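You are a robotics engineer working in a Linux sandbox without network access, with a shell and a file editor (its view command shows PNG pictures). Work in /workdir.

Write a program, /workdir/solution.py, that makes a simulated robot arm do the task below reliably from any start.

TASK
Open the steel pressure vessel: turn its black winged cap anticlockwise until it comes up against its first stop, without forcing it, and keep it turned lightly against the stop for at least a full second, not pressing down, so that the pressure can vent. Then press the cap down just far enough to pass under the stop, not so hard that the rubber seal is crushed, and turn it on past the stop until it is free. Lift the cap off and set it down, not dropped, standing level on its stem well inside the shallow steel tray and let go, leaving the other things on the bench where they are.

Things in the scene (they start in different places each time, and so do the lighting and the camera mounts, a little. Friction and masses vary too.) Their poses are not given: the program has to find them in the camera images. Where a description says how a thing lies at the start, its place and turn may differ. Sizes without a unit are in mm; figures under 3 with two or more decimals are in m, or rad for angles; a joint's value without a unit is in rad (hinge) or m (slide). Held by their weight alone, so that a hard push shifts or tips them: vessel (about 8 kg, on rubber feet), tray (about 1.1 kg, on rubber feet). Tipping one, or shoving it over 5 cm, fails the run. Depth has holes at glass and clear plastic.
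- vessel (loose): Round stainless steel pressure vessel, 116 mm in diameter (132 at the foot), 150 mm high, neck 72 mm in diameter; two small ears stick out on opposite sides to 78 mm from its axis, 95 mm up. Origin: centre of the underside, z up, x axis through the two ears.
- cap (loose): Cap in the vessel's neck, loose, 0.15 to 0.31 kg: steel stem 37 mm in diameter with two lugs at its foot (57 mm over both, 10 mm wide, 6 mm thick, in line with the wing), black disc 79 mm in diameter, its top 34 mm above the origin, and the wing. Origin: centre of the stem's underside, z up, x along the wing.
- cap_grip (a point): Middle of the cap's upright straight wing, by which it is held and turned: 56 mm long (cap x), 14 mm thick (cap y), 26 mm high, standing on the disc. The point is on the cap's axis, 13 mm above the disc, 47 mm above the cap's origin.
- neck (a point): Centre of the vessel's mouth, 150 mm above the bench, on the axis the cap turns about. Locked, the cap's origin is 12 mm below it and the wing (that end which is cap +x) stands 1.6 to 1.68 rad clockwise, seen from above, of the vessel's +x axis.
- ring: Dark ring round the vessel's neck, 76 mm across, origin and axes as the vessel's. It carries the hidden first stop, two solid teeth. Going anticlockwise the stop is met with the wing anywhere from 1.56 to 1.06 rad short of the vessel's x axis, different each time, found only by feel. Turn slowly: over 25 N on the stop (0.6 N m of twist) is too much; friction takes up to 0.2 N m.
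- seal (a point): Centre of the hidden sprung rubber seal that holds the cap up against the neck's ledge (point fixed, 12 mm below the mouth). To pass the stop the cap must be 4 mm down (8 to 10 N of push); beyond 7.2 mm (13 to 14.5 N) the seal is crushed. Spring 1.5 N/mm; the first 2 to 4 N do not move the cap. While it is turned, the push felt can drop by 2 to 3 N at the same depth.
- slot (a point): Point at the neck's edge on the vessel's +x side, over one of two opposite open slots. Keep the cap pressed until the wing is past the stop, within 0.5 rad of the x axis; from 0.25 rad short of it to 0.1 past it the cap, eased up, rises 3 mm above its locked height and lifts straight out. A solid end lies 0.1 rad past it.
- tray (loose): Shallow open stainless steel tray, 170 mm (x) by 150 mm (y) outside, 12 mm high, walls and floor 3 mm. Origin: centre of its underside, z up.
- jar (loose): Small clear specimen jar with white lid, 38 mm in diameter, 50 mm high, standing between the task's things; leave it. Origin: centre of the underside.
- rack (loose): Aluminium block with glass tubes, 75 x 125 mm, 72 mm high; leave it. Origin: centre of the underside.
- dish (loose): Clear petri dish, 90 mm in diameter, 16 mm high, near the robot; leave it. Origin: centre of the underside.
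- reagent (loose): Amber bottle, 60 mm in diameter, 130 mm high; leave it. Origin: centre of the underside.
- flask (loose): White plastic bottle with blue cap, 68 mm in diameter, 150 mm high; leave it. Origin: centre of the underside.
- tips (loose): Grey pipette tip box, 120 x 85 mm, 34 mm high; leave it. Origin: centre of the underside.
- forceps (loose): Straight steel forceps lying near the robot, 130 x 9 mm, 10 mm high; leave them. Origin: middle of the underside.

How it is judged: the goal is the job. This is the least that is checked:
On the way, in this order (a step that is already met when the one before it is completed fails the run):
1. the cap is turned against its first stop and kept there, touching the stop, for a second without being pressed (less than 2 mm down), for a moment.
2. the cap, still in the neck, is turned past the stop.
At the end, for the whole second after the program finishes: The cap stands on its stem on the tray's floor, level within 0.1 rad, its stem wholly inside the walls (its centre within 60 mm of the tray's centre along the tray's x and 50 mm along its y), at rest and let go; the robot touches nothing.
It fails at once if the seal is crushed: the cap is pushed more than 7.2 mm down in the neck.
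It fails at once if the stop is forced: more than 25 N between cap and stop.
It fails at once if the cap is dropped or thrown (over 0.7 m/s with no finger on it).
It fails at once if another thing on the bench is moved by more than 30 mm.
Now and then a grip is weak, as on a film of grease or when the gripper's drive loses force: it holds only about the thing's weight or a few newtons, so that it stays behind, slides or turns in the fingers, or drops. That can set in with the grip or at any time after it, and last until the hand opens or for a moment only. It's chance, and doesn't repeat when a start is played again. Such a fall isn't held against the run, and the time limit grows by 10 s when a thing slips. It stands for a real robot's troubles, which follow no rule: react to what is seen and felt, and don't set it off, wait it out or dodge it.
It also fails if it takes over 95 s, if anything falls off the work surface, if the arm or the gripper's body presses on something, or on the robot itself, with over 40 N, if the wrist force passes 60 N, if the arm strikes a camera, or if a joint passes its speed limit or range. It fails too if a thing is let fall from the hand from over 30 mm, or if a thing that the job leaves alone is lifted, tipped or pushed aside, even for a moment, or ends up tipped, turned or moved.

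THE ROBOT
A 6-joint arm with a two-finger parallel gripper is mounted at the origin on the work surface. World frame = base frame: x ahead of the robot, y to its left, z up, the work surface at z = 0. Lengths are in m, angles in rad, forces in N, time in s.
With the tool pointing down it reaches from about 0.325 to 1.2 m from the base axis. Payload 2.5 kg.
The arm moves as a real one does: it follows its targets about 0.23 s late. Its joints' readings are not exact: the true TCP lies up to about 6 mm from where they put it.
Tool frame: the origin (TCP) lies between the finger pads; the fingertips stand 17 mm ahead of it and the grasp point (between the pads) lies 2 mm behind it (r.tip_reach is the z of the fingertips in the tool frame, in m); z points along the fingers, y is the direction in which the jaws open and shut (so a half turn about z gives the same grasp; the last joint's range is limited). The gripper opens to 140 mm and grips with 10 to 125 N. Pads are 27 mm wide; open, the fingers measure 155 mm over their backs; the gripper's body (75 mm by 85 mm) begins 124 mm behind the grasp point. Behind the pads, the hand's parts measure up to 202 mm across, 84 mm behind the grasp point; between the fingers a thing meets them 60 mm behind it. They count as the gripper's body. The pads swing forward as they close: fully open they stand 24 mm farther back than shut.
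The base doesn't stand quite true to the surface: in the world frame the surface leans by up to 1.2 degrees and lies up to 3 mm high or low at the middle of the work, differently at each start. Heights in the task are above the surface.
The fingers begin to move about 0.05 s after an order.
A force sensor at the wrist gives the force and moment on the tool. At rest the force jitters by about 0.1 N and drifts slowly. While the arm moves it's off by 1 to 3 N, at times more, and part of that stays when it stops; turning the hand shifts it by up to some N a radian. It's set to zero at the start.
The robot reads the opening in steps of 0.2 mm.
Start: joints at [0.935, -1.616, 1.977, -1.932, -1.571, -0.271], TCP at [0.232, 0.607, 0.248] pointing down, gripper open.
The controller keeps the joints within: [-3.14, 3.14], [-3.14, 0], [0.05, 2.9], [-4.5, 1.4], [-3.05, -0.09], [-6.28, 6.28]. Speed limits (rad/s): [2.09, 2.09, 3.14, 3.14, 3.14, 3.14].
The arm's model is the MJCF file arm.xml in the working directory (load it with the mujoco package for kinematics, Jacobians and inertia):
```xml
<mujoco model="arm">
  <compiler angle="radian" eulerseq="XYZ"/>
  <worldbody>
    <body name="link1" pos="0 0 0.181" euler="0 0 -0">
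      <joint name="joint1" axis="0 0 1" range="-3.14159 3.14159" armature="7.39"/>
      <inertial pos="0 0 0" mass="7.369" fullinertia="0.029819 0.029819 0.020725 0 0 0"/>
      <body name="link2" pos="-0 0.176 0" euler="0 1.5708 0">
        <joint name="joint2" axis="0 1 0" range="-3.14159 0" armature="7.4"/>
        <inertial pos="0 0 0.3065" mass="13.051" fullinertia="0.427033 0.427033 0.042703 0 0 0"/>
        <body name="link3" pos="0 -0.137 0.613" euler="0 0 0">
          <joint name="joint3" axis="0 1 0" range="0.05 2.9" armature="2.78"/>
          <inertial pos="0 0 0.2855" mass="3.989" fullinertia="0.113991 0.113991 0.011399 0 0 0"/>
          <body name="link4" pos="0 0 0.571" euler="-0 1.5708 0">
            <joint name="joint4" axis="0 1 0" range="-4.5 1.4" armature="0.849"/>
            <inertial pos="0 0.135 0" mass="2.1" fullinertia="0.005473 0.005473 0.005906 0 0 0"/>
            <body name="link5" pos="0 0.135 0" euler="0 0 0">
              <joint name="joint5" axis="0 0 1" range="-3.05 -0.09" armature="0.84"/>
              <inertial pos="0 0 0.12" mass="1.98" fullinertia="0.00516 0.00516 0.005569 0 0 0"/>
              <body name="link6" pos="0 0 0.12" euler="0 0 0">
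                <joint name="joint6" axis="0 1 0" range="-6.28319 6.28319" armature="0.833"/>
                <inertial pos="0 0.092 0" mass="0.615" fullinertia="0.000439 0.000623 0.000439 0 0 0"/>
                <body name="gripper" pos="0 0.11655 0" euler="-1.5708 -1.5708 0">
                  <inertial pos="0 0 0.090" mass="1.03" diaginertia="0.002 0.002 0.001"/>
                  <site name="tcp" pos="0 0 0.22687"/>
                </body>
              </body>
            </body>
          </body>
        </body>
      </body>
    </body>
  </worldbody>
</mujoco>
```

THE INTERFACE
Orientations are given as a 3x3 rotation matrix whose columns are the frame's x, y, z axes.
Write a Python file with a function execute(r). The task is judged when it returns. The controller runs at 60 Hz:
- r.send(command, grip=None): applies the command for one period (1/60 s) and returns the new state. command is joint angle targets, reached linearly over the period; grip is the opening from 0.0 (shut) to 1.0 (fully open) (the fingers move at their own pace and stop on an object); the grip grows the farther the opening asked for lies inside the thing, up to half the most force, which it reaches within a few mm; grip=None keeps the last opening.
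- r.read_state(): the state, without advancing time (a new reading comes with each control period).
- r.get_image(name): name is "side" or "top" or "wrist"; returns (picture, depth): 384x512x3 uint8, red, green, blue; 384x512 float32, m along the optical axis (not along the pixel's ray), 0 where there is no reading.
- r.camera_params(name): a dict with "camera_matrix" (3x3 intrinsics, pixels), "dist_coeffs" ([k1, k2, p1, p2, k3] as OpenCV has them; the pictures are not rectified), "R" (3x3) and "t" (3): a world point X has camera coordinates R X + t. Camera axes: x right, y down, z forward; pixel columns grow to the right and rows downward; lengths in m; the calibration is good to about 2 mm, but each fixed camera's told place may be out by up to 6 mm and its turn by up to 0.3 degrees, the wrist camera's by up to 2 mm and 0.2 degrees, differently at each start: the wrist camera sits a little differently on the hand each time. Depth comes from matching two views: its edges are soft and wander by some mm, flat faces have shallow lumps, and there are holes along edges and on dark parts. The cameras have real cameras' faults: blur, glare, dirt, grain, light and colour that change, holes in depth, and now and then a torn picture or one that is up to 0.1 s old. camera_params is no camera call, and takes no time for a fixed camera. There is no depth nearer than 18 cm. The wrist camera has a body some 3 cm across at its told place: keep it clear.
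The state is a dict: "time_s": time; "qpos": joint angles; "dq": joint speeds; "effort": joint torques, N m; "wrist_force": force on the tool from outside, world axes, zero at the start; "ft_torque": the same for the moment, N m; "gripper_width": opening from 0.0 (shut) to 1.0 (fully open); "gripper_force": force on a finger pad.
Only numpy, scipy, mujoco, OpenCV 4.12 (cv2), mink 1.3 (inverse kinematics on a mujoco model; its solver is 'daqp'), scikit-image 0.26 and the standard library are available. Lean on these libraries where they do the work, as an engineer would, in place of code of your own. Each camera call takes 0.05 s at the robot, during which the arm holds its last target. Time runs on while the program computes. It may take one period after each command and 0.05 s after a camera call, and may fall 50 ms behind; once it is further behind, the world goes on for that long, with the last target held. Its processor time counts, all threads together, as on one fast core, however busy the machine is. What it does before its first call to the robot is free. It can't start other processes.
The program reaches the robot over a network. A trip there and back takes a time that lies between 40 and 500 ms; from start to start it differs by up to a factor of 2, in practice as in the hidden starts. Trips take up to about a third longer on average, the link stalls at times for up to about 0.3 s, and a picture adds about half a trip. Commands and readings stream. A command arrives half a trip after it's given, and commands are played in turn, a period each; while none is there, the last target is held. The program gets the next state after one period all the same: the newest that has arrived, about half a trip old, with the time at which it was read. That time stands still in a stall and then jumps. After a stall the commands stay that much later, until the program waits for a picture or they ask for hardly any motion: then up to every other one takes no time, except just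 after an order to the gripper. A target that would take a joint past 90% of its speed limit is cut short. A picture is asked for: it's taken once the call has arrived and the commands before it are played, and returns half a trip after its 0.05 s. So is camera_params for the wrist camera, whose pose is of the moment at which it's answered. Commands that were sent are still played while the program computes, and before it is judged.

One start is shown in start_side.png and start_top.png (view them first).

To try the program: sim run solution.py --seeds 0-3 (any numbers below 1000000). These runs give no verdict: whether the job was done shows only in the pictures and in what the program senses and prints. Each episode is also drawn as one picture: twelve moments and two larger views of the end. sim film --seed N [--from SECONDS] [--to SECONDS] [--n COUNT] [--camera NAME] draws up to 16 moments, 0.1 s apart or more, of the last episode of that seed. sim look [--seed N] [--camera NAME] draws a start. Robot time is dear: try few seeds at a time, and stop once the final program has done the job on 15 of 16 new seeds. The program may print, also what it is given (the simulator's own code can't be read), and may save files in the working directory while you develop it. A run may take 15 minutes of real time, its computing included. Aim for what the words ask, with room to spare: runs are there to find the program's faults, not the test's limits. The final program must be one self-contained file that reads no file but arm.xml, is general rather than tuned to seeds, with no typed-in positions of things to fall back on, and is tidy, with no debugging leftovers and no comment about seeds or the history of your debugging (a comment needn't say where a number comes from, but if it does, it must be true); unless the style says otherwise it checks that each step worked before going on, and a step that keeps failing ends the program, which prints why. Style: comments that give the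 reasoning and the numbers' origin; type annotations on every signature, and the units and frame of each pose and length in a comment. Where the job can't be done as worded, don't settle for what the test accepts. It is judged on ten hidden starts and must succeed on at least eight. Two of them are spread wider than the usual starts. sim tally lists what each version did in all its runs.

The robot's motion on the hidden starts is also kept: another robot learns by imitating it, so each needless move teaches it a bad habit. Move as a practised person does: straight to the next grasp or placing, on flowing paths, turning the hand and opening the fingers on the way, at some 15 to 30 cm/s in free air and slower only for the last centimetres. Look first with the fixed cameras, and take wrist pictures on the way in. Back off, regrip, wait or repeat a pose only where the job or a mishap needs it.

View /workdir/start_side.png

View /workdir/start_top.png

```bash
cd /workdir; ls -la; cat arm.xml | head -5; sim --help; sim run --help; sim look --help; sim film --help; nproc; python -V
```

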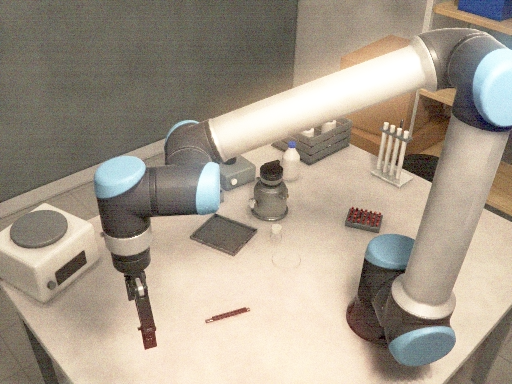

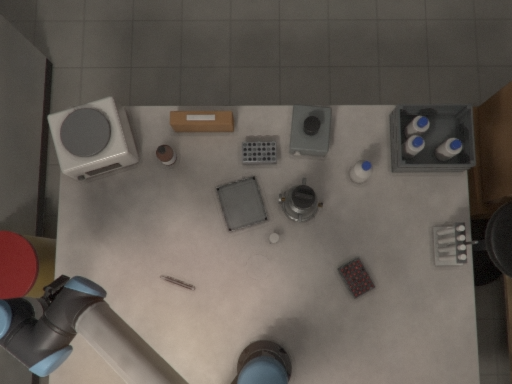

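```text
total 612
drwxr-xr-x  3 agent agent   4096 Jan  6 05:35 .
drwxr-xr-x 23 root  root    4096 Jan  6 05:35 ..
-rw-r--r--  1 agent agent   1916 Jan  1  1970 arm.xml
drwxr-xr-x  2 agent agent   4096 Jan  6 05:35 pics
-rw-r--r--  1 agent agent 378157 Jan  1  1970 start_side.png
-rw-r--r--  1 agent agent 227612 Jan  1  1970 start_top.png
<mujoco model="arm">
  <compiler angle="radian" eulerseq="XYZ"/>
  <worldbody>
    <body name="link1" pos="0 0 0.181" euler="0 0 -0">
      <joint name="joint1" axis="0 0 1" range="-3.14159 3.14159" armature="7.39"/>
usage: sim [-h] {run,look,film,tally} ...

positional arguments:
  {run,look,film,tally}

options:
  -h, --help            show this help message and exit
usage: sim run [-h] [--seeds SEEDS] [--film] program

positional arguments:
  program

options:
  -h, --help     show this help message and exit
  --seeds SEEDS
  --film
usage: sim look [-h] [--seed SEED] [--camera CAMERA]

options:
  -h, --help       show this help message and exit
  --seed SEED
  --camera CAMERA
usage: sim film [-h] [--seed SEED] [--from START] [--to STOP] [--n N]
                [--camera CAMERA]

options:
  -h, --help       show this help message and exit
  --seed SEED
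  --from START
  --to STOP
  --n N
  --camera CAMERA
4
Python 3.13.15
```

```bash
cd /workdir; mkdir -p data dev; cat > dev/probe0.py <<'E'
import numpy as np, pickle, time, os
def execute(r):
    d={}
    s=r.read_state(); print(s, r.tip_reach, [a for a in dir(r) if not a.startswith('_')])
    for n in ['top','side','wrist']:
        t0=r.read_state()['time_s']
        d[n]=(r.get_image(n), r.camera_params(n))
        print(n, r.read_state()['time_s']-t0)
    d['s']=r.read_state()
    k=len([f for f in os.listdir('/workdir/data') if f.startswith('p0')])
    pickle.dump(d,open(f'/workdir/data/p0_{time.time_ns()}.pkl','wb'))
    for n in ['top','side','wrist']: print(n,d[n][1])
E
sim run dev/probe0.py --seeds 0-5; ls data pics
```

```text
seed 0: ran (1.76 s)
  peaks (forces smoothed over 0.04 s; joint_speed as a share of its limit): {'wrist_N': 0.03, 'joint_speed': 0.0}
  printed:
    {'time_s': 0.0, 'qpos': array([ 0.93499487, -1.61630265,  1.97740966, -1.93189809, -1.57080119,
           -0.27101319]), 'dq': array([ 4.22210858e-04, -1.52949746e-04, -1.26020703e-03, -1.41396270e-05,
           -1.67089142e-03, -1.61712900e-04]), 'effort': array([ 3.68325782e-02, -4.10041999e+01, -4.44072658e+01, -4.27283472e+00,
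           -4.08471940e-02,  1.99986167e-02]), 'wrist_force': array([0., 0., 0.]), 'ft_torque': array([-5.92447375e-05, -8.33592384e-04,  5.04248702e-04]), 'gripper_force': 0.0, 'gripper_width': 1.0000214285714286} 0.017 ['Unreachable', 'camera_params', 'get_image', 'read_state', 'send', 'tip_reach']
    top 0.1083
    side 0.125
    wrist 0.2
    top {'camera_matrix': array([[484.05333333,   0.        , 268.94      ],
           [  0.        , 484.05333333, 202.91333333],
           [  0.        ,   0.        ,   1.        ]]), 'dist_coeffs': array([-0.0024,  0.    ,  0.    ,  0.    ,  0.    ]), 'R': array([[-0.00733687, -0.99992028, -0.01027616],
           [-0.99232482,  0.00854893, -0.12336272],
           [ 0.12344074,  0.00929219, -0.99230844]]), 't': array([-0.01050352,  0.56341748,  1.68358717])}
    side {'camera_matrix': array([[541.28,   0.  , 250.3 ],
           [  0.  , 541.28, 196.78],
           [  0.  ,   0.  ,   1.  ]]), 'dist_coeffs': array([-0.1741,  0.    ,  0.    ,  0.    ,  0.    ]), 'R': array([[-0.68339011, -0.73002617,  0.0063048 ],
           [-0.41799674,  0.38418436, -0.82321389],
           [ 0.59854548, -0.56521162, -0.56769635]]), 't': array([0.36493837, 0.33718784, 1.49222422])}
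    wrist {'camera_matrix': array([[346.72,   0.  , 256.74],
           [  0.  , 346.72, 200.9 ],
           [  0.  ,   0.  ,   1.  ]]), 'dist_coeffs': array([0.1588, 0.    , 0.    , 0.    , 0.    ]), 'R': array([[ 9.34097052e-01, -3.57019181e-01, -5.10019138e-05],
           [-3.48021737e-01, -9.10588191e-01,  2.22957433e-01],
           [-7.96465219e-02, -2.08246131e-01, -9.74828180e-01]]), 't': array([-0.01640034,  0.60472219,  0.60384345])}
seed 1: ran (1.82 s)
  peaks (forces smoothed over 0.04 s; joint_speed as a share of its limit): {'wrist_N': 0.03, 'joint_speed': 0.0}
  printed:
    {'time_s': 0.0, 'qpos': array([ 0.93500108, -1.61629698,  1.97740095, -1.93190429, -1.57079958,
           -0.27099683]), 'dq': array([ 9.61931170e-05,  2.67174505e-04, -3.25107188e-04, -2.32582486e-04,
            1.33162870e-03,  7.84609722e-04]), 'effort': array([-8.47161871e-01, -3.95165674e+01, -4.47270703e+01, -4.31154739e+00,
            2.31527131e-04,  4.63151600e-02]), 'wrist_force': array([0., 0., 0.]), 'ft_torque': array([0.00966181, 0.00644084, 0.00364068]), 'gripper_force': 0.0, 'gripper_width': 1.0000214285714286} 0.017 ['Unreachable', 'camera_params', 'get_image', 'read_state', 'send', 'tip_reach']
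    top 0.1167
    side 0.15
    wrist 0.21660000000000001
    top {'camera_matrix': array([[484.05333333,   0.        , 268.94      ],
           [  0.        , 484.05333333, 202.91333333],
           [  0.        ,   0.        ,   1.        ]]), 'dist_coeffs': array([-0.0024,  0.    ,  0.    ,  0.    ,  0.    ]), 'R': array([[-2.00978578e-02, -9.99792928e-01, -3.19012278e-03],
           [-9.93335000e-01,  2.03300540e-02, -1.13456013e-01],
           [ 1.13497375e-01,  8.88637788e-04, -9.93537899e-01]]), 't': array([0.01380939, 0.55968332, 1.70917058])}
    side {'camera_matrix': array([[541.28,   0.  , 250.3 ],
           [  0.  , 541.28, 196.78],
           [  0.  ,   0.  ,   1.  ]]), 'dist_coeffs': array([-0.1741,  0.    ,  0.    ,  0.    ,  0.    ]), 'R': array([[-0.70178905, -0.712361  , -0.00582592],
           [-0.40549027,  0.40616977, -0.818904  ],
           [ 0.58572158, -0.5723355 , -0.57390095]]), 't': array([0.38459453, 0.32633639, 1.51461926])}
    wrist {'camera_matrix': array([[346.72,   0.  , 256.74],
           [  0.  , 346.72, 200.9 ],
           [  0.  ,   0.  ,   1.  ]]), 'dist_coeffs': array([0.1588, 0.    , 0.    , 0.    , 0.    ]), 'R': array([[ 9.34096993e-01, -3.57019335e-01, -5.10035222e-05],
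           [-3.48021900e-01, -9.10588166e-01,  2.22957281e-01],
           [-7.96465036e-02, -2.08245976e-01, -9.74828215e-01]]), 't': array([-0.01639782,  0.60472307,  0.60384146])}
seed 2: ran (1.82 s)
  peaks (forces smoothed over 0.04 s; joint_speed as a share of its limit): {'wrist_N': 0.03, 'joint_speed': 0.0}
  printed:
    {'time_s': 0.0, 'qpos': array([ 0.93500933, -1.61629675,  1.97740509, -1.93189876, -1.57080611,
           -0.27099189]), 'dq': array([-0.00013948, -0.00033136, -0.00029124,  0.00103989, -0.00043335,
           -0.00085415]), 'effort': array([ 2.50318304e-01, -4.14709782e+01, -4.43269554e+01, -4.26260141e+00,
           -3.30810053e-02, -3.60786254e-02]), 'wrist_force': array([0., 0., 0.]), 'ft_torque': array([-0.00014832,  0.00140365,  0.00105848]), 'gripper_force': 0.0, 'gripper_width': 1.0000214285714286} 0.017 ['Unreachable', 'camera_params', 'get_image', 'read_state', 'send', 'tip_reach']
    top 0.1167
    side 0.15830000000000002
    wrist 0.2167
    top {'camera_matrix': array([[484.05333333,   0.        , 268.94      ],
           [  0.        , 484.05333333, 202.91333333],
           [  0.        ,   0.        ,   1.        ]]), 'dist_coeffs': array([-0.0024,  0.    ,  0.    ,  0.    ,  0.    ]), 'R': array([[ 0.01449421, -0.99987976,  0.00551285],
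           [-0.99120347, -0.01509337, -0.13148338],
           [ 0.13155078, -0.00355861, -0.99130305]]), 't': array([-0.02315373,  0.56696129,  1.70278406])}
    side {'camera_matrix': array([[541.28,   0.  , 250.3 ],
           [  0.  , 541.28, 196.78],
           [  0.  ,   0.  ,   1.  ]]), 'dist_coeffs': array([-0.1741,  0.    ,  0.    ,  0.    ,  0.    ]), 'R': array([[-0.68854137, -0.72513854, -0.00921312],
           [-0.40790374,  0.39775875, -0.82182876],
           [ 0.59960431, -0.56210504, -0.56966008]]), 't': array([0.38004836, 0.34415007, 1.52345228])}
    wrist {'camera_matrix': array([[346.72,   0.  , 256.74],
           [  0.  , 346.72, 200.9 ],
           [  0.  ,   0.  ,   1.  ]]), 'dist_coeffs': array([0.1588, 0.    , 0.    , 0.    , 0.    ]), 'R': array([[ 9.34097028e-01, -3.57019243e-01, -5.08280020e-05],
           [-3.48021846e-01, -9.10588185e-01,  2.22957287e-01],
           [-7.96463251e-02, -2.08246050e-01, -9.74828213e-01]]), 't': array([-0.01639519,  0.60472501,  0.60383954])}
seed 3: ran (1.77 s)
  peaks (forces smoothed over 0.04 s; joint_speed as a share of its limit): {'wrist_N': 0.03, 'joint_speed': 0.0}
  printed:
    {'time_s': 0.0, 'qpos': array([ 0.93500335, -1.61629785,  1.97739879, -1.93189946, -1.57079128,
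           -0.2710001 ]), 'dq': array([-4.60596516e-04,  3.10182467e-04,  2.41317361e-04,  7.79541401e-06,
           -1.54749043e-04, -3.14591278e-04]), 'effort': array([ 1.04309922e+00, -4.17891672e+01, -4.42771253e+01, -4.19865571e+00,
            3.30766884e-02, -7.21197281e-03]), 'wrist_force': array([0., 0., 0.]), 'ft_torque': array([-0.00760621,  0.00119134,  0.0057984 ]), 'gripper_force': 0.0, 'gripper_width': 1.0000214285714286} 0.017 ['Unreachable', 'camera_params', 'get_image', 'read_state', 'send', 'tip_reach']
    top 0.1
    side 0.1417
    wrist 0.19999999999999998
    top {'camera_matrix': array([[484.05333333,   0.        , 268.94      ],
           [  0.        , 484.05333333, 202.91333333],
           [  0.        ,   0.        ,   1.        ]]), 'dist_coeffs': array([-0.0024,  0.    ,  0.    ,  0.    ,  0.    ]), 'R': array([[ 0.02343156, -0.999685  , -0.00899233],
           [-0.99182595, -0.02211696, -0.12566674],
           [ 0.12542827,  0.01186339, -0.99203176]]), 't': array([-0.00275123,  0.5406488 ,  1.70400358])}
    side {'camera_matrix': array([[541.28,   0.  , 250.3 ],
           [  0.  , 541.28, 196.78],
           [  0.  ,   0.  ,   1.  ]]), 'dist_coeffs': array([-0.1741,  0.    ,  0.    ,  0.    ,  0.    ]), 'R': array([[-0.69368384, -0.72025092, -0.00642952],
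           [-0.38164371,  0.37510755, -0.84477358],
           [ 0.61086071, -0.583552  , -0.53508528]]), 't': array([0.35623303, 0.33460679, 1.50660271])}
    wrist {'camera_matrix': array([[346.72,   0.  , 256.74],
           [  0.  , 346.72, 200.9 ],
           [  0.  ,   0.  ,   1.  ]]), 'dist_coeffs': array([0.1588, 0.    , 0.    , 0.    , 0.    ]), 'R': array([[ 9.34097008e-01, -3.57019294e-01, -5.09764596e-05],
           [-3.48021862e-01, -9.10588172e-01,  2.22957317e-01],
           [-7.96464823e-02, -2.08246021e-01, -9.74828207e-01]]), 't': array([-0.01639889,  0.60472385,  0.60384248])}
seed 4: ran (1.72 s)
  peaks (forces smoothed over 0.04 s; joint_speed as a share of its limit): {'wrist_N': 0.02, 'joint_speed': 0.0}
  printed:
    {'time_s': 0.0, 'qpos': array([ 0.93500265, -1.61629672,  1.9774031 , -1.93189455, -1.57079836,
           -0.27100079]), 'dq': array([-0.00015195,  0.0001547 ,  0.00013388, -0.00054252,  0.0002606 ,
            0.0001999 ]), 'effort': array([-6.21697841e-01, -3.96736351e+01, -4.47524965e+01, -4.29815484e+00,
           -8.20585983e-02, -2.70571105e-02]), 'wrist_force': array([0., 0., 0.]), 'ft_torque': array([ 0.00134928, -0.00252361,  0.01180924]), 'gripper_force': 0.0, 'gripper_width': 1.0000214285714286} 0.017 ['Unreachable', 'camera_params', 'get_image', 'read_state', 'send', 'tip_reach']
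    top 0.1
    side 0.125
    wrist 0.1667
    top {'camera_matrix': array([[484.05333333,   0.        , 268.94      ],
           [  0.        , 484.05333333, 202.91333333],
           [  0.        ,   0.        ,   1.        ]]), 'dist_coeffs': array([-0.0024,  0.    ,  0.    ,  0.    ,  0.    ]), 'R': array([[ 0.0118721 , -0.99991147, -0.00600907],
           [-0.99270492, -0.01106502, -0.12006045],
           [ 0.11998333,  0.0073906 , -0.9927484 ]]), 't': array([-1.49032614e-03,  5.64381871e-01,  1.71195909e+00])}
    side {'camera_matrix': array([[541.28,   0.  , 250.3 ],
           [  0.  , 541.28, 196.78],
           [  0.  ,   0.  ,   1.  ]]), 'dist_coeffs': array([-0.1741,  0.    ,  0.    ,  0.    ,  0.    ]), 'R': array([[-0.69857306, -0.71539937,  0.01412155],
           [-0.4240463 ,  0.39801483, -0.81349181],
           [ 0.57635094, -0.57427166, -0.58140489]]), 't': array([0.35616714, 0.34171162, 1.50651551])}
    wrist {'camera_matrix': array([[346.72,   0.  , 256.74],
           [  0.  , 346.72, 200.9 ],
           [  0.  ,   0.  ,   1.  ]]), 'dist_coeffs': array([0.1588, 0.    , 0.    , 0.    , 0.    ]), 'R': array([[ 9.34096986e-01, -3.57019354e-01, -5.10139402e-05],
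           [-3.48021924e-01, -9.10588182e-01,  2.22957176e-01],
           [-7.96464795e-02, -2.08245872e-01, -9.74828239e-01]]), 't': array([-0.01639764,  0.60472242,  0.60384114])}
seed 5: ran (2.11 s)
  peaks (forces smoothed over 0.04 s; joint_speed as a share of its limit): {'wrist_N': 0.04, 'joint_speed': 0.0}
  printed:
    {'time_s': 0.0, 'qpos': array([ 0.93500388, -1.61630326,  1.97740165, -1.9319087 , -1.57079706,
           -0.27100819]), 'dq': array([ 1.49059956e-04,  7.85108658e-04, -2.61836572e-04, -9.81095187e-04,
            1.88715867e-04,  8.40901079e-05]), 'effort': array([ 5.16421258e-02, -4.16279565e+01, -4.43806851e+01, -4.21923712e+00,
           -1.02893243e-01,  2.31468288e-02]), 'wrist_force': array([0., 0., 0.]), 'ft_torque': array([-0.0113651 , -0.00399723, -0.0009696 ]), 'gripper_force': 0.0, 'gripper_width': 1.0000214285714286} 0.017 ['Unreachable', 'camera_params', 'get_image', 'read_state', 'send', 'tip_reach']
    top 0.1167
    side 0.375
    wrist 0.275
    top {'camera_matrix': array([[484.05333333,   0.        , 268.94      ],
           [  0.        , 484.05333333, 202.91333333],
           [  0.        ,   0.        ,   1.        ]]), 'dist_coeffs': array([-0.0024,  0.    ,  0.    ,  0.    ,  0.    ]), 'R': array([[-0.01614188, -0.99985325, -0.00573748],
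           [-0.99260559,  0.01671478, -0.12022797],
           [ 0.12030623,  0.00375435, -0.99272973]]), 't': array([-0.00365725,  0.55172003,  1.6948152 ])}
    side {'camera_matrix': array([[541.28,   0.  , 250.3 ],
           [  0.  , 541.28, 196.78],
           [  0.  ,   0.  ,   1.  ]]), 'dist_coeffs': array([-0.1741,  0.    ,  0.    ,  0.    ,  0.    ]), 'R': array([[-0.699951  , -0.71328341, -0.03599142],
           [-0.3821101 ,  0.41659081, -0.82489027],
           [ 0.60337424, -0.56363008, -0.56414595]]), 't': array([0.37911918, 0.3356216 , 1.51448873])}
    wrist {'camera_matrix': array([[346.72,   0.  , 256.74],
           [  0.  , 346.72, 200.9 ],
           [  0.  ,   0.  ,   1.  ]]), 'dist_coeffs': array([0.1588, 0.    , 0.    , 0.    , 0.    ]), 'R': array([[ 9.34097032e-01, -3.57019233e-01, -5.12815623e-05],
           [-3.48021745e-01, -9.10588232e-01,  2.22957251e-01],
           [-7.96467233e-02, -2.08245859e-01, -9.74828222e-01]]), 't': array([-0.01639655,  0.60472478,  0.60384075])}
6 run
data:
p0_1799214067418633916.pkl
p0_1799214067457530943.pkl
p0_1799214067457897063.pkl
p0_1799214067564759137.pkl
p0_1799214071415162547.pkl
p0_1799214071685373321.pkl

pics:
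```

```bash
cd /workdir; cat > dev/v0.py <<'E'
import pickle,glob,cv2,numpy as np
fs=sorted(glob.glob('data/p0*'))
rows=[]
def cloud(d,p):
    v,u=np.mgrid[:384,:512]
    n=cv2.undistortPoints(np.stack([u,v],-1).reshape(-1,1,2).astype(float),p['camera_matrix'],p['dist_coeffs']).reshape(384,512,2)
    X=np.dstack([n*d[...,None],d])
    return (X-p['t'])@p['R']
for f in fs:
    d=pickle.load(open(f,'rb'))
    (im,dp),p=d['top']
    P=cloud(dp,p)
    h=cv2.applyColorMap(np.clip((P[...,2]+.02)/.22*255,0,255).astype(np.uint8),cv2.COLORMAP_TURBO); h[dp==0]=0
    h2=cv2.applyColorMap(np.clip((P[...,2]+.025)/.05*255,0,255).astype(np.uint8),cv2.COLORMAP_TURBO); h2[dp==0]=0
    rows.append(np.hstack([x[90:350,40:490] for x in (im[...,::-1],h,h2)]))
cv2.imwrite('pics/a.png',np.vstack(rows))
E
python dev/v0.py
```

View /workdir/pics/a.png

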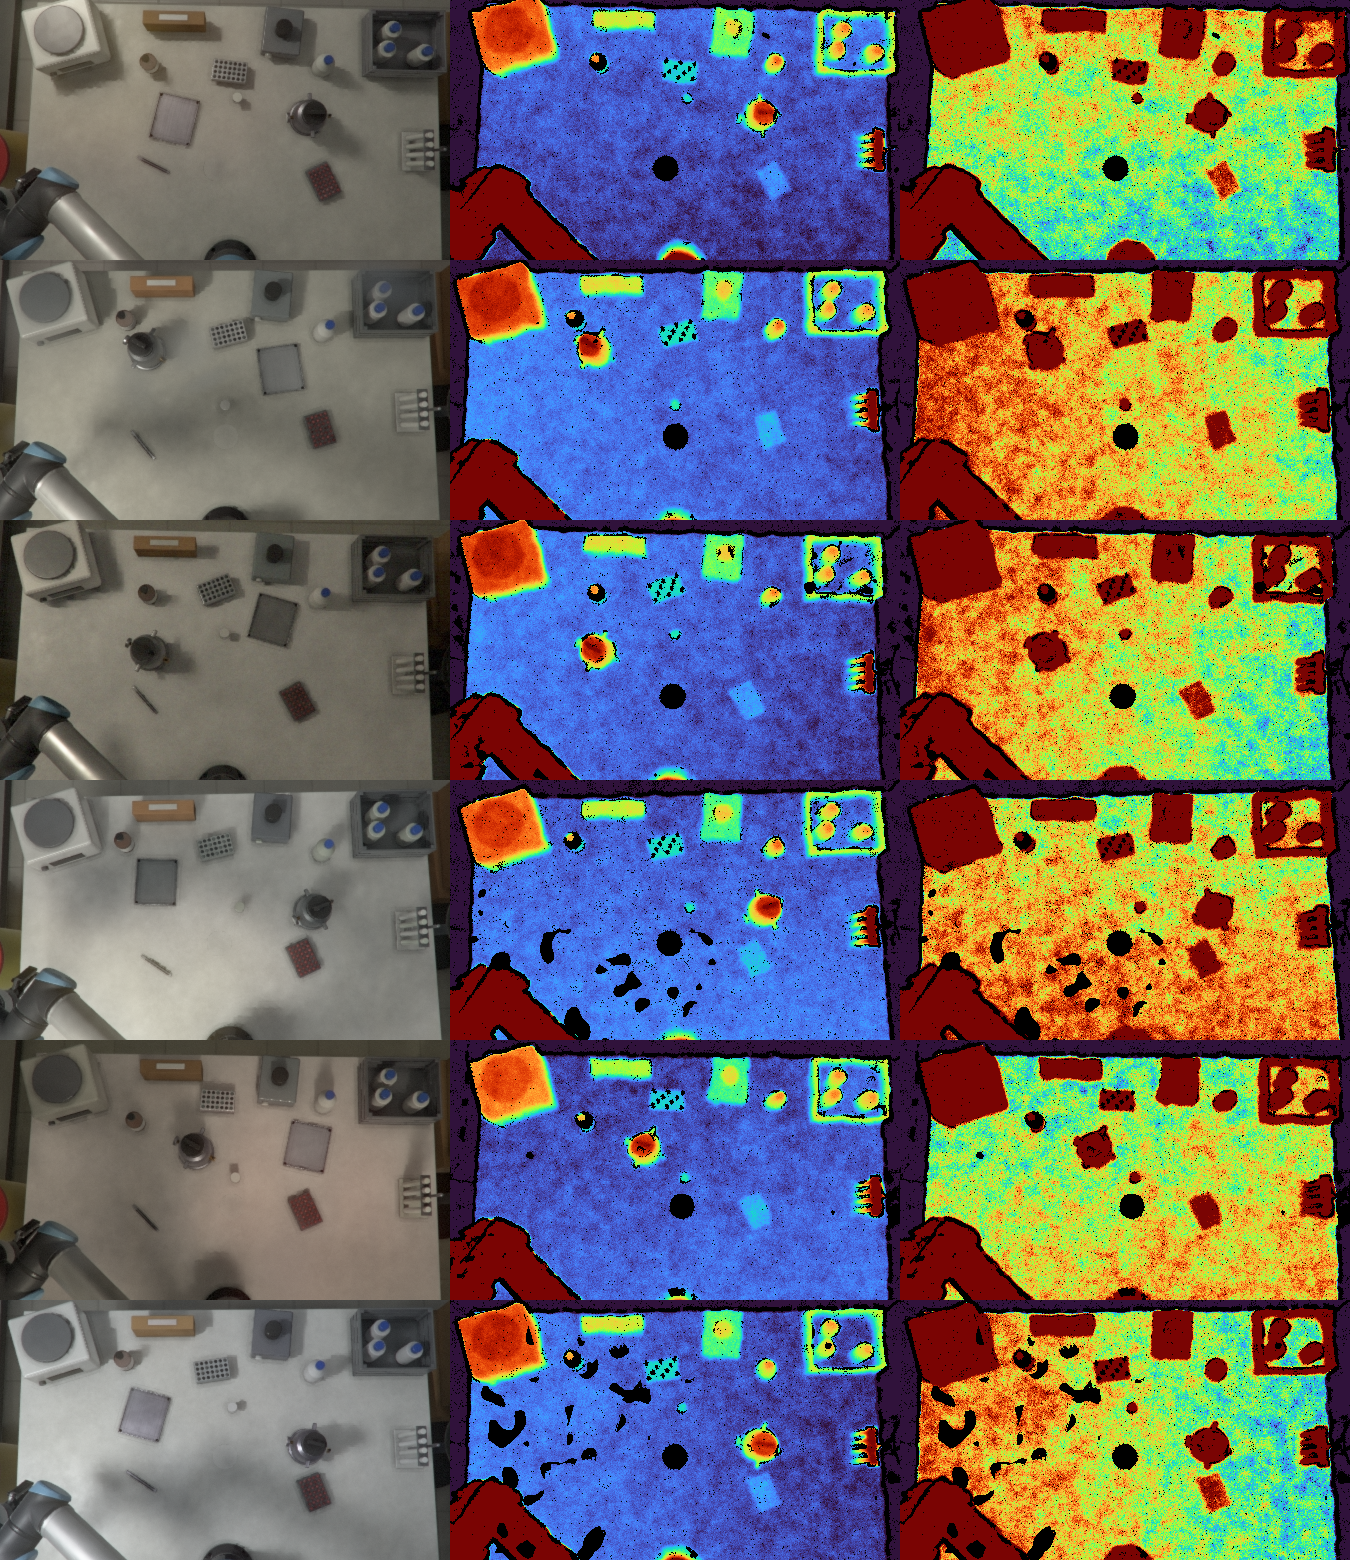

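```bash
cd /workdir; cat > dev/v1.py <<'E'
import pickle,glob,cv2,numpy as np
fs=sorted(glob.glob('data/p0*'))
rows=[]
def ortho(im,p,z,x0=.2,x1=1.0,y0=-.6,y1=.6,res=.002):
    xs=np.arange(x1,x0,-res); ys=np.arange(y1,y0,-res)
    X,Y=np.meshgrid(xs,ys,indexing='ij')
    P=np.stack([X,Y,0*X+z],-1)@p['R'].T+p['t']
    n=P[...,:2]/P[...,2:]; n*=1+p['dist_coeffs'][0]*(n**2).sum(-1,keepdims=True)
    K=p['camera_matrix']; uv=(n*K[0,0]+K[:2,2]).astype(np.float32)
    return cv2.remap(im,uv[...,0],uv[...,1],cv2.INTER_CUBIC)
for f in fs[:4]:
    d=pickle.load(open(f,'rb'))
    a=[ortho(d[n][0][0],d[n][1],.01)[...,::-1] for n in ('top','side')]
    a.append(cv2.resize(d['wrist'][0][0][...,::-1],(533,400)))
    rows.append(np.hstack(a))
cv2.imwrite('pics/a.png',np.vstack(rows))
import mujoco
m=mujoco.MjModel.from_xml_path('arm.xml');dd=mujoco.MjData(m)
for f in fs:
    d=pickle.load(open(f,'rb'))
    dd.qpos[:]=d['s']['qpos'];mujoco.mj_kinematics(m,dd)
    R=dd.site_xmat[0].reshape(3,3);p=dd.site_xpos[0];c=d['wrist'][1]
    print(R.round(3),p,(R.T@c['R'].T).round(4),R.T@(-c['R'].T@c['t']-p))
E
python dev/v1.py | tail -14
```

View /workdir/pics/a.png

```text
 [ 0.934 -0.357 -0.   ]
 [-0.     0.    -1.   ]] [0.23190801 0.60723778 0.24820737] [[-3.000e-04 -9.748e-01 -2.230e-01]
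 [ 1.000e+00 -3.000e-04 -1.000e-04]
 [ 1.000e-04 -2.230e-01  9.748e-01]] [ 0.07411197  0.01661485 -0.20560617]
[[ 0.357  0.934  0.   ]
 [ 0.934 -0.357  0.   ]
 [ 0.     0.    -1.   ]] [0.23190272 0.60724155 0.24820934] [[-3.000e-04 -9.748e-01 -2.230e-01]
 [ 1.000e+00 -3.000e-04 -1.000e-04]
 [ 1.000e-04 -2.230e-01  9.748e-01]] [ 0.07411192  0.01662026 -0.20560332]
[[ 0.357  0.934  0.   ]
 [ 0.934 -0.357 -0.   ]
 [-0.     0.    -1.   ]] [0.23190987 0.60723783 0.24820252] [[-3.000e-04 -9.748e-01 -2.229e-01]
 [ 1.000e+00 -3.000e-04 -1.000e-04]
 [ 1.000e-04 -2.229e-01  9.748e-01]] [ 0.07411186  0.01661146 -0.20561031]
```

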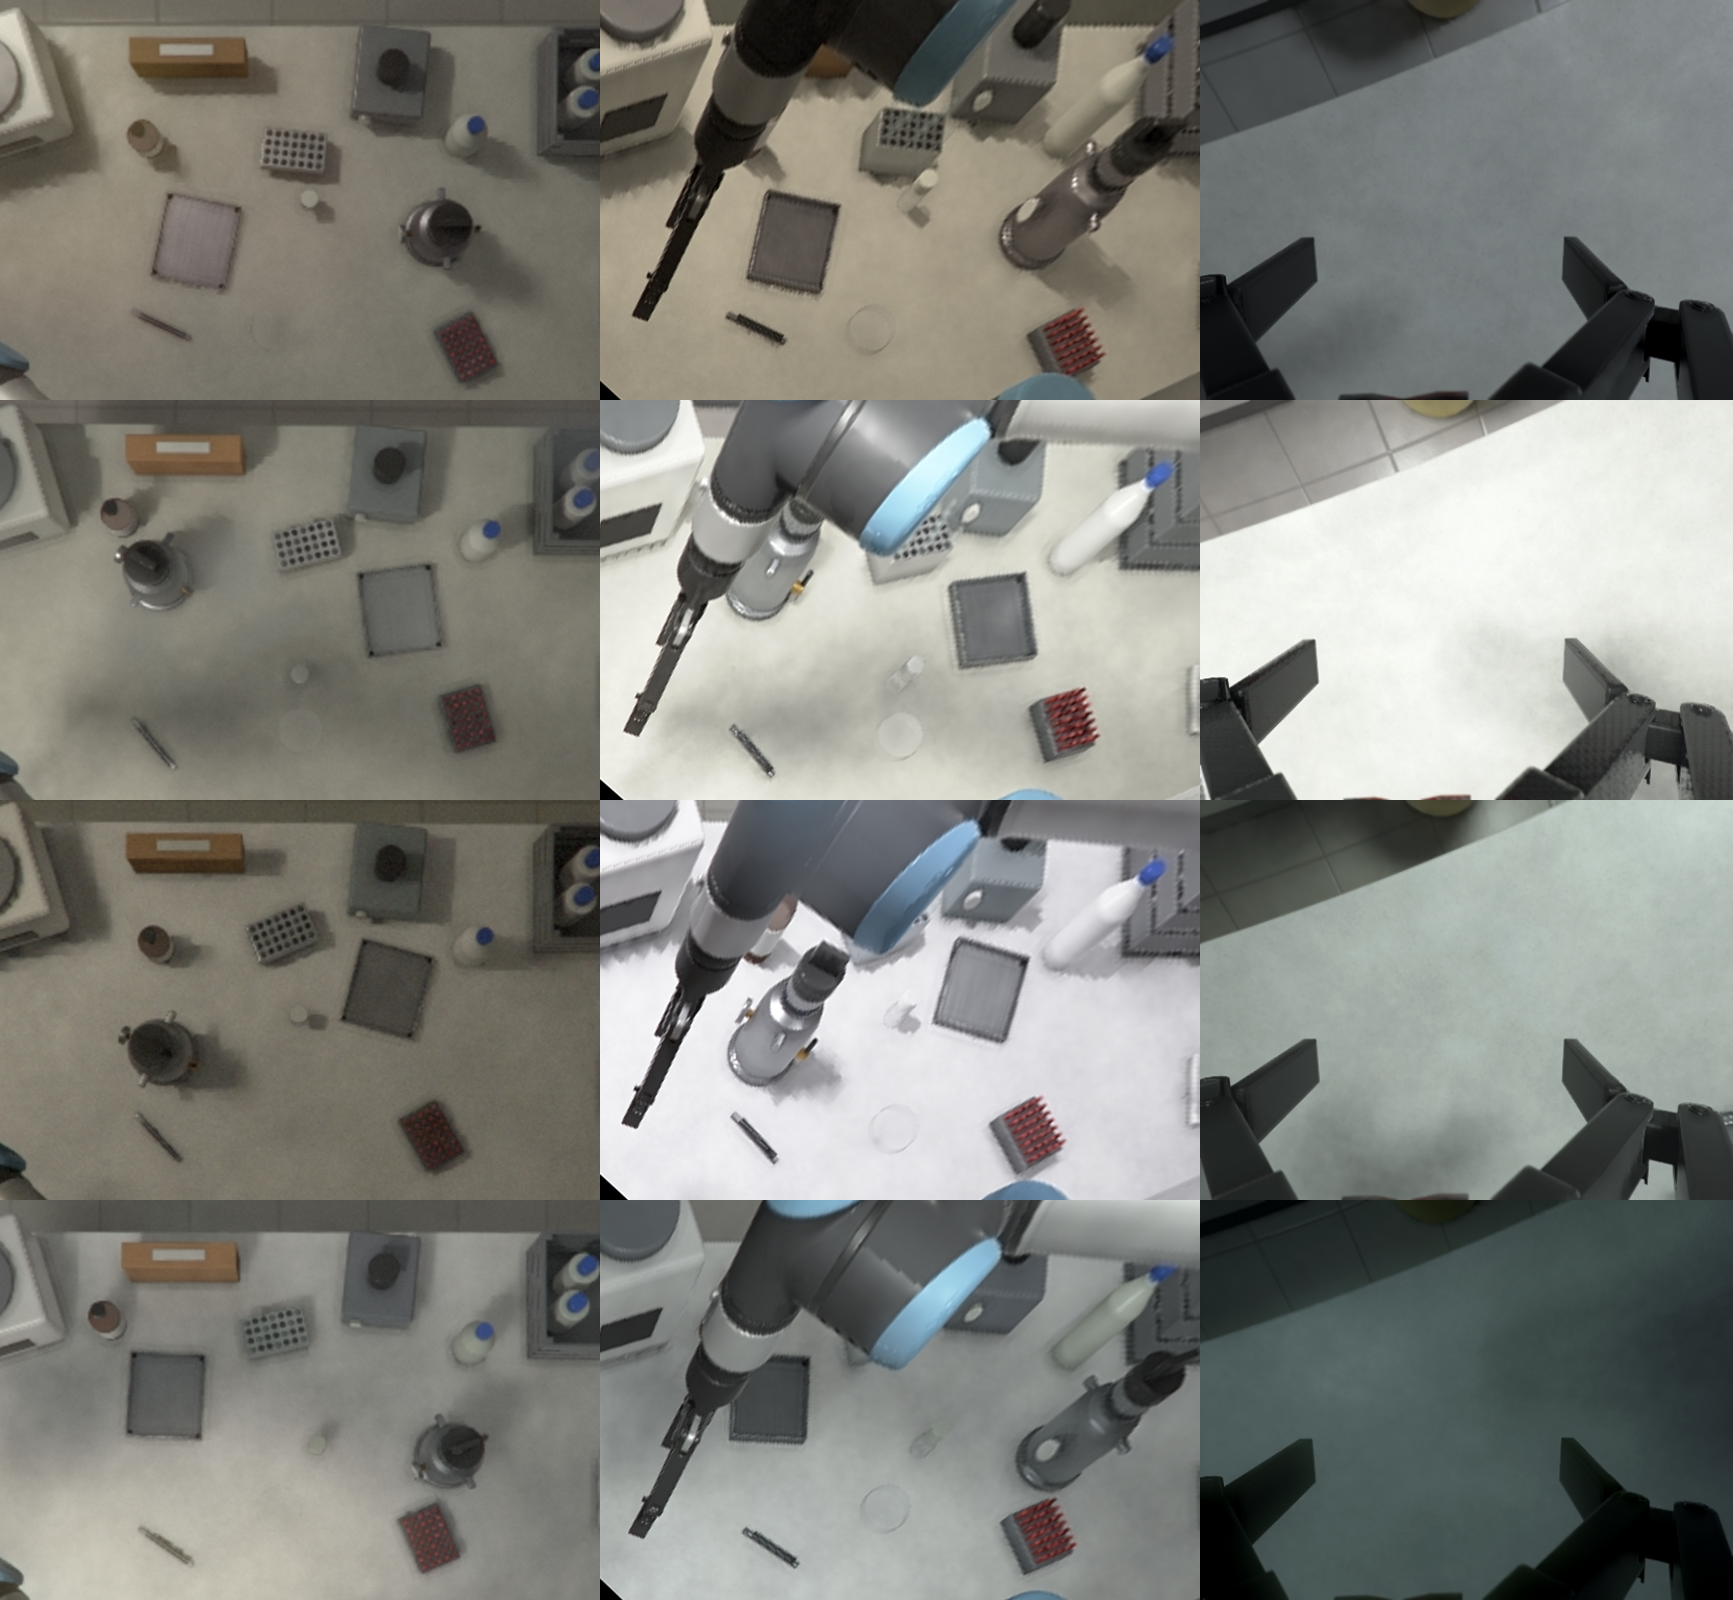

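```bash
cd /workdir; cat > dev/lib.py <<'E'
from __future__ import annotations
from dataclasses import dataclass
import cv2, mink, mujoco, numpy as np
from scipy import ndimage
from scipy.spatial.transform import Rotation, Slerp
Array=np.ndarray
DT=1/60
class View:
    def __init__(self, picture, depth, params):
        self.picture,self.depth=picture,depth
        self.K,self.dist=np.asarray(params['camera_matrix']),np.asarray(params['dist_coeffs'])
        self.R,self.t=np.asarray(params['R']),np.asarray(params['t'])
        self.eye=-self.R.T@self.t
        v,u=np.mgrid[:depth.shape[0],:depth.shape[1]].astype(np.float32)
        n=cv2.undistortPoints(np.dstack([u,v]).reshape(-1,1,2),self.K,self.dist).reshape(*depth.shape,2)
        self.rays=np.dstack([n,np.ones_like(depth)])@self.R
        self.points=self.eye+self.rays*depth[...,None]
        self.valid=depth>0
    def project(self,X):
        P=X@self.R.T+self.t
        n=P[...,:2]/P[...,2:]
        n=n*(1+self.dist[0]*(n**2).sum(-1,keepdims=True))
        return (n*np.diag(self.K)[:2]+self.K[:2,2]).astype(np.float32)
def fit_bench(view):
    P=view.points[::4,::4][view.valid[::4,::4]]
    A=np.c_[P[:,:2],np.ones(len(P))]
    c=np.zeros(3)
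    for band in (.04,.02,.012,.008):
        k=np.abs(P[:,2]-A@c)<band
        c=np.linalg.lstsq(A[k],P[k,2],rcond=None)[0]
    return c
def bench_z(c,xy): return xy[...,:2]@c[:2]+c[2]
def find_vessel(view,bench):
    P=view.points; h=P[...,2]-bench_z(bench,P)
    high=view.valid&(h>.155)&(h<.22)
    lab,n=ndimage.label(ndimage.binary_closing(high,iterations=2))
    out=[]
    for i,box in enumerate(ndimage.find_objects(lab),1):
        m=(lab[box]==i)&high[box]
        if m.sum()<30: continue
        c=P[box][m][:,:2].mean(0)
        if not .3<np.hypot(*c)<1.2: continue
        w=tuple(slice(max(s.start-35,0),s.stop+35) for s in box)
        rad=np.linalg.norm(P[w][view.valid[w]][:,:2]-c,axis=1); hh=h[w][view.valid[w]]
        sc=1
        for r0,r1,h0,h1 in ((0,.03,.155,.22),(.042,.056,.04,.165),(.085,.11,-.03,.04)):
            k=(rad>=r0)&(rad<r1)
            sc*=((hh[k]>h0)&(hh[k]<h1)).sum()/(k.sum()+5)
        out.append((sc,c))
    return sorted(out,key=lambda a:-a[0])
def find_tray(top,side,bench):
    res=.003;N=440
    ax=(np.arange(N)-(N-1)/2)*res
    XY=np.dstack(np.meshgrid(ax+.6,ax))
    G=np.dstack([XY,bench_z(bench,XY)+.01])
    uv=top.project(G)
    h=np.where(top.valid,top.points[...,2]-bench_z(bench,top.points),0).astype(np.float32)
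    raised=(np.abs(cv2.medianBlur(h,5))>.022).astype(np.float32)
    raised=cv2.remap(raised,uv,None,cv2.INTER_NEAREST,borderValue=1)
    ok=cv2.blur(raised,(41,41))<.08
    ims=[]
    for v in (top,side):
        g=np.log(v.picture.astype(np.float32).mean(2)+8)
        ims.append(cv2.remap(g,v.project(G),None,cv2.INTER_CUBIC,borderMode=cv2.BORDER_REPLICATE))
    im=np.dstack(ims)
    best=np.zeros((N,N),np.float32);ang=np.zeros((N,N))
    hx,hy=28,25
    for a in range(0,180,4):
        M=cv2.getRotationMatrix2D(((N-1)/2,)*2,a,1)
        w=cv2.warpAffine(im,M,(N,N),borderMode=cv2.BORDER_REPLICATE)
        gx=np.abs(cv2.Sobel(cv2.blur(w,(1,2*hy-5)),-1,1,0)); gy=np.abs(cv2.Sobel(cv2.blur(w,(2*hx-5,1)),-1,0,1))
        gx=cv2.dilate(np.minimum(gx,.5),np.ones((1,3))); gy=cv2.dilate(np.minimum(gy,.5),np.ones((3,1)))
        gx=gx[...,0]+gx[...,1];gy=gy[...,0]+gy[...,1]
        s=np.sqrt(np.sqrt(np.roll(gx,hx,1)*np.roll(gx,-hx,1)*np.roll(gy,hy,0)*np.roll(gy,-hy,0)))
        s=cv2.warpAffine(s,M,(N,N),flags=cv2.WARP_INVERSE_MAP|cv2.INTER_LINEAR)*ok
        ang[s>best]=a;best=np.maximum(best,s)
    out=[]
    for _ in range(2):
        k=np.unravel_index(best.argmax(),best.shape)
        out.append((best[k],XY[k],ang[k]))
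        best[np.linalg.norm(XY-XY[k],axis=2)<.03]=0
    return out
def down(yaw,up=np.array([0,0,1.])):
    z=-up/np.linalg.norm(up); y=np.cross(z,[np.cos(yaw),np.sin(yaw),0]); y/=np.linalg.norm(y)
    return np.c_[np.cross(y,z),y,z]
class Arm:
    def __init__(s,r):
        s.r=r; s.m=mujoco.MjModel.from_xml_path('arm.xml'); s.d=mujoco.MjData(s.m)
        s.cfg=mink.Configuration(s.m); s.task=mink.FrameTask('tcp','site',1.,.5)
        s.state=r.read_state(); s.cfg.update(s.state['qpos']); s.p,s.R=s.fk(s.state['qpos']); s.log=[]; s.tag=''; s.w=.14
    def fk(s,q):
        s.d.qpos[:]=q; mujoco.mj_kinematics(s.m,s.d); return s.d.site_xpos[0].copy(),s.d.site_xmat[0].reshape(3,3).copy()
    def step(s,p=None,R=None,w=None):
        if p is not None: s.p=np.array(p)
        if R is not None: s.R=R
        if w is not None: s.w=w
        s.task.set_target(mink.SE3.from_rotation_and_translation(mink.SO3.from_matrix(s.R),s.p))
        for _ in range(2): s.cfg.integrate_inplace(mink.solve_ik(s.cfg,[s.task],DT,'daqp',damping=1e-8),DT)
        s.state=s.r.send(s.cfg.q.copy(),None if w is None else w/.14)
        s.log.append(dict(s.state,pc=s.p,Rc=s.R,wc=s.w,tag=s.tag,pose=s.fk(s.state['qpos'])))
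        return s.state
    def move(s,p,R,T,w=None):
        p0=s.p.copy(); sl=Slerp([0,1],Rotation.from_matrix([s.R,R])); n=int(T*60)
        for i in range(1,n+1):
            u=i/n;u=u**3*(10-15*u+6*u*u)
            s.step(p0+(p-p0)*u,sl(u).as_matrix(),w if i==1 else None)
    def wait(s,T):
        for _ in range(int(T*60)): s.step()
E
cat > dev/t1.py <<'E'
import sys; sys.path.insert(0,'dev')
from lib import *
import pickle,glob,time
for f in sorted(glob.glob('data/p0*')):
    d=pickle.load(open(f,'rb')); t0=time.process_time()
    top,side=[View(*d[n][0],d[n][1]) for n in ('top','side')]
    b=fit_bench(top); t1=time.process_time();v=find_vessel(top,b);t2=time.process_time(); t=find_tray(top,side,b)
    print(b.round(4),fit_bench(side).round(4),[(round(s,2),c.round(3)) for s,c in v[:2]],'\n  ',t,t1-t0,t2-t1,time.process_time()-t2)
E
python dev/t1.py
cat > dev/probe1.py <<'E'
import sys; sys.path.insert(0,'/workdir/dev')
from lib import *
import pickle,time
def execute(r):
    a=Arm(r); d={}
    for n in ('top','side'): d[n]=(r.get_image(n),r.camera_params(n))
    top=View(*d['top'][0],d['top'][1]); b=fit_bench(top); c=find_vessel(top,b)[0][1]
    d['c']=c;d['b']=b
    a.move(np.r_[c,bench_z(b,c)+.27],down(1.4),3.)
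    a.wait(.8)
    d['w']=[(r.get_image('wrist'),r.camera_params('wrist'))]
    a.move(np.r_[c,bench_z(b,c)+.23],down(1.4),.7,.09);a.wait(.8)
    d['w']+=[(r.get_image('wrist'),r.camera_params('wrist'))]
    d['log']=a.log
    pickle.dump(d,open(f'/workdir/data/p1_{time.time_ns()}.pkl','wb'))
E
sim run dev/probe1.py --seeds 6-9
```

```text
[ 0.019   0.0022 -0.0094] [ 0.0229 -0.0001 -0.0103] [(np.float64(0.73), array([ 0.53, -0.27])), (np.float64(0.09), array([ 0.416, -0.632]))] 
   [(np.float32(0.9995175), array([0.5175, 0.2115]), np.float64(168.0)), (np.float32(0.7792772), array([0.8205, 0.3915]), np.float64(20.0))] 0.07242112999999994 0.006813680000000044 0.45740866999999996
[-0.0007  0.0123  0.0083] [-0.0007  0.01   -0.007 ] [(np.float64(0.78), array([0.638, 0.277])), (np.float64(0.08), array([ 0.421, -0.624]))] 
   [(np.float32(0.8254107), array([ 0.5685, -0.1905]), np.float64(8.0)), (np.float32(0.62865585), array([0.6885, 0.4035]), np.float64(152.0))] 0.046608849999999924 0.006727249999999962 0.43091469000000027
[0.0075 0.0145 0.0016] [ 0.0083  0.016  -0.0012] [(np.float64(0.91), array([0.492, 0.266])), (np.float64(0.08), array([ 0.425, -0.629]))] 
   [(np.float32(0.99430805), array([ 0.6225, -0.1665]), np.float64(164.0)), (np.float32(0.78974867), array([0.6465, 0.2685]), np.float64(164.0))] 0.04545698999999992 0.0065341999999999345 0.4385810000000001
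[-0.0178  0.0031  0.0169] [-0.0162 -0.0044  0.0082] [(np.float64(0.85), array([ 0.492, -0.289])), (np.float64(0.08), array([ 0.423, -0.609]))] 
   [(np.float32(1.0), array([0.6045, 0.2685]), np.float64(0.0)), (np.float32(0.67719805), array([0.5745, 0.2655]), np.float64(92.0))] 0.0434725199999999 0.0063710400000003276 0.43207384999999965
[-0.0131 -0.0042  0.0083] [-0.0089 -0.0026 -0.0043] [(np.float64(0.9), array([0.574, 0.124])), (np.float64(0.09), array([ 0.413, -0.626]))] 
   [(np.float32(0.9353611), array([ 0.5985, -0.2715]), np.float64(172.0)), (np.float32(0.6789131), array([0.1125, 0.0435]), np.float64(16.0))] 0.039640300000000295 0.006126889999999996 0.42429618999999974
[-0.001   0.0171  0.0037] [ 0.0039  0.0169 -0.0002] [(np.float64(0.92), array([ 0.428, -0.287])), (np.float64(0.12), array([ 0.416, -0.626]))] 
   [(np.float32(0.99521357), array([0.5505, 0.2955]), np.float64(164.0)), (np.float32(0.67995393), array([0.7035, 0.3915]), np.float64(152.0))] 0.04189425999999985 0.006193029999999933 0.4114144900000003
seed 6: ran (7.42 s)
  peaks (forces smoothed over 0.04 s; joint_speed as a share of its limit): {'wrist_N': 1.08, 'joint_speed': 0.32}
seed 7: ran (7.19 s)
  peaks (forces smoothed over 0.04 s; joint_speed as a share of its limit): {'wrist_N': 2.27, 'joint_speed': 0.71}
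seed 8: ran (7.32 s)
  peaks (forces smoothed over 0.04 s; joint_speed as a share of its limit): {'wrist_N': 1.58, 'joint_speed': 0.21}
seed 9: ran (7.5 s)
  peaks (forces smoothed over 0.04 s; joint_speed as a share of its limit): {'wrist_N': 0.81, 'joint_speed': 0.54}
seed 6 drawn, picture: /workdir/pics/film_10_6.png
seed 7 drawn, picture: /workdir/pics/film_10_7.png
seed 8 drawn, picture: /workdir/pics/film_10_8.png
seed 9 drawn, picture: /workdir/pics/film_10_9.png
4 run
```

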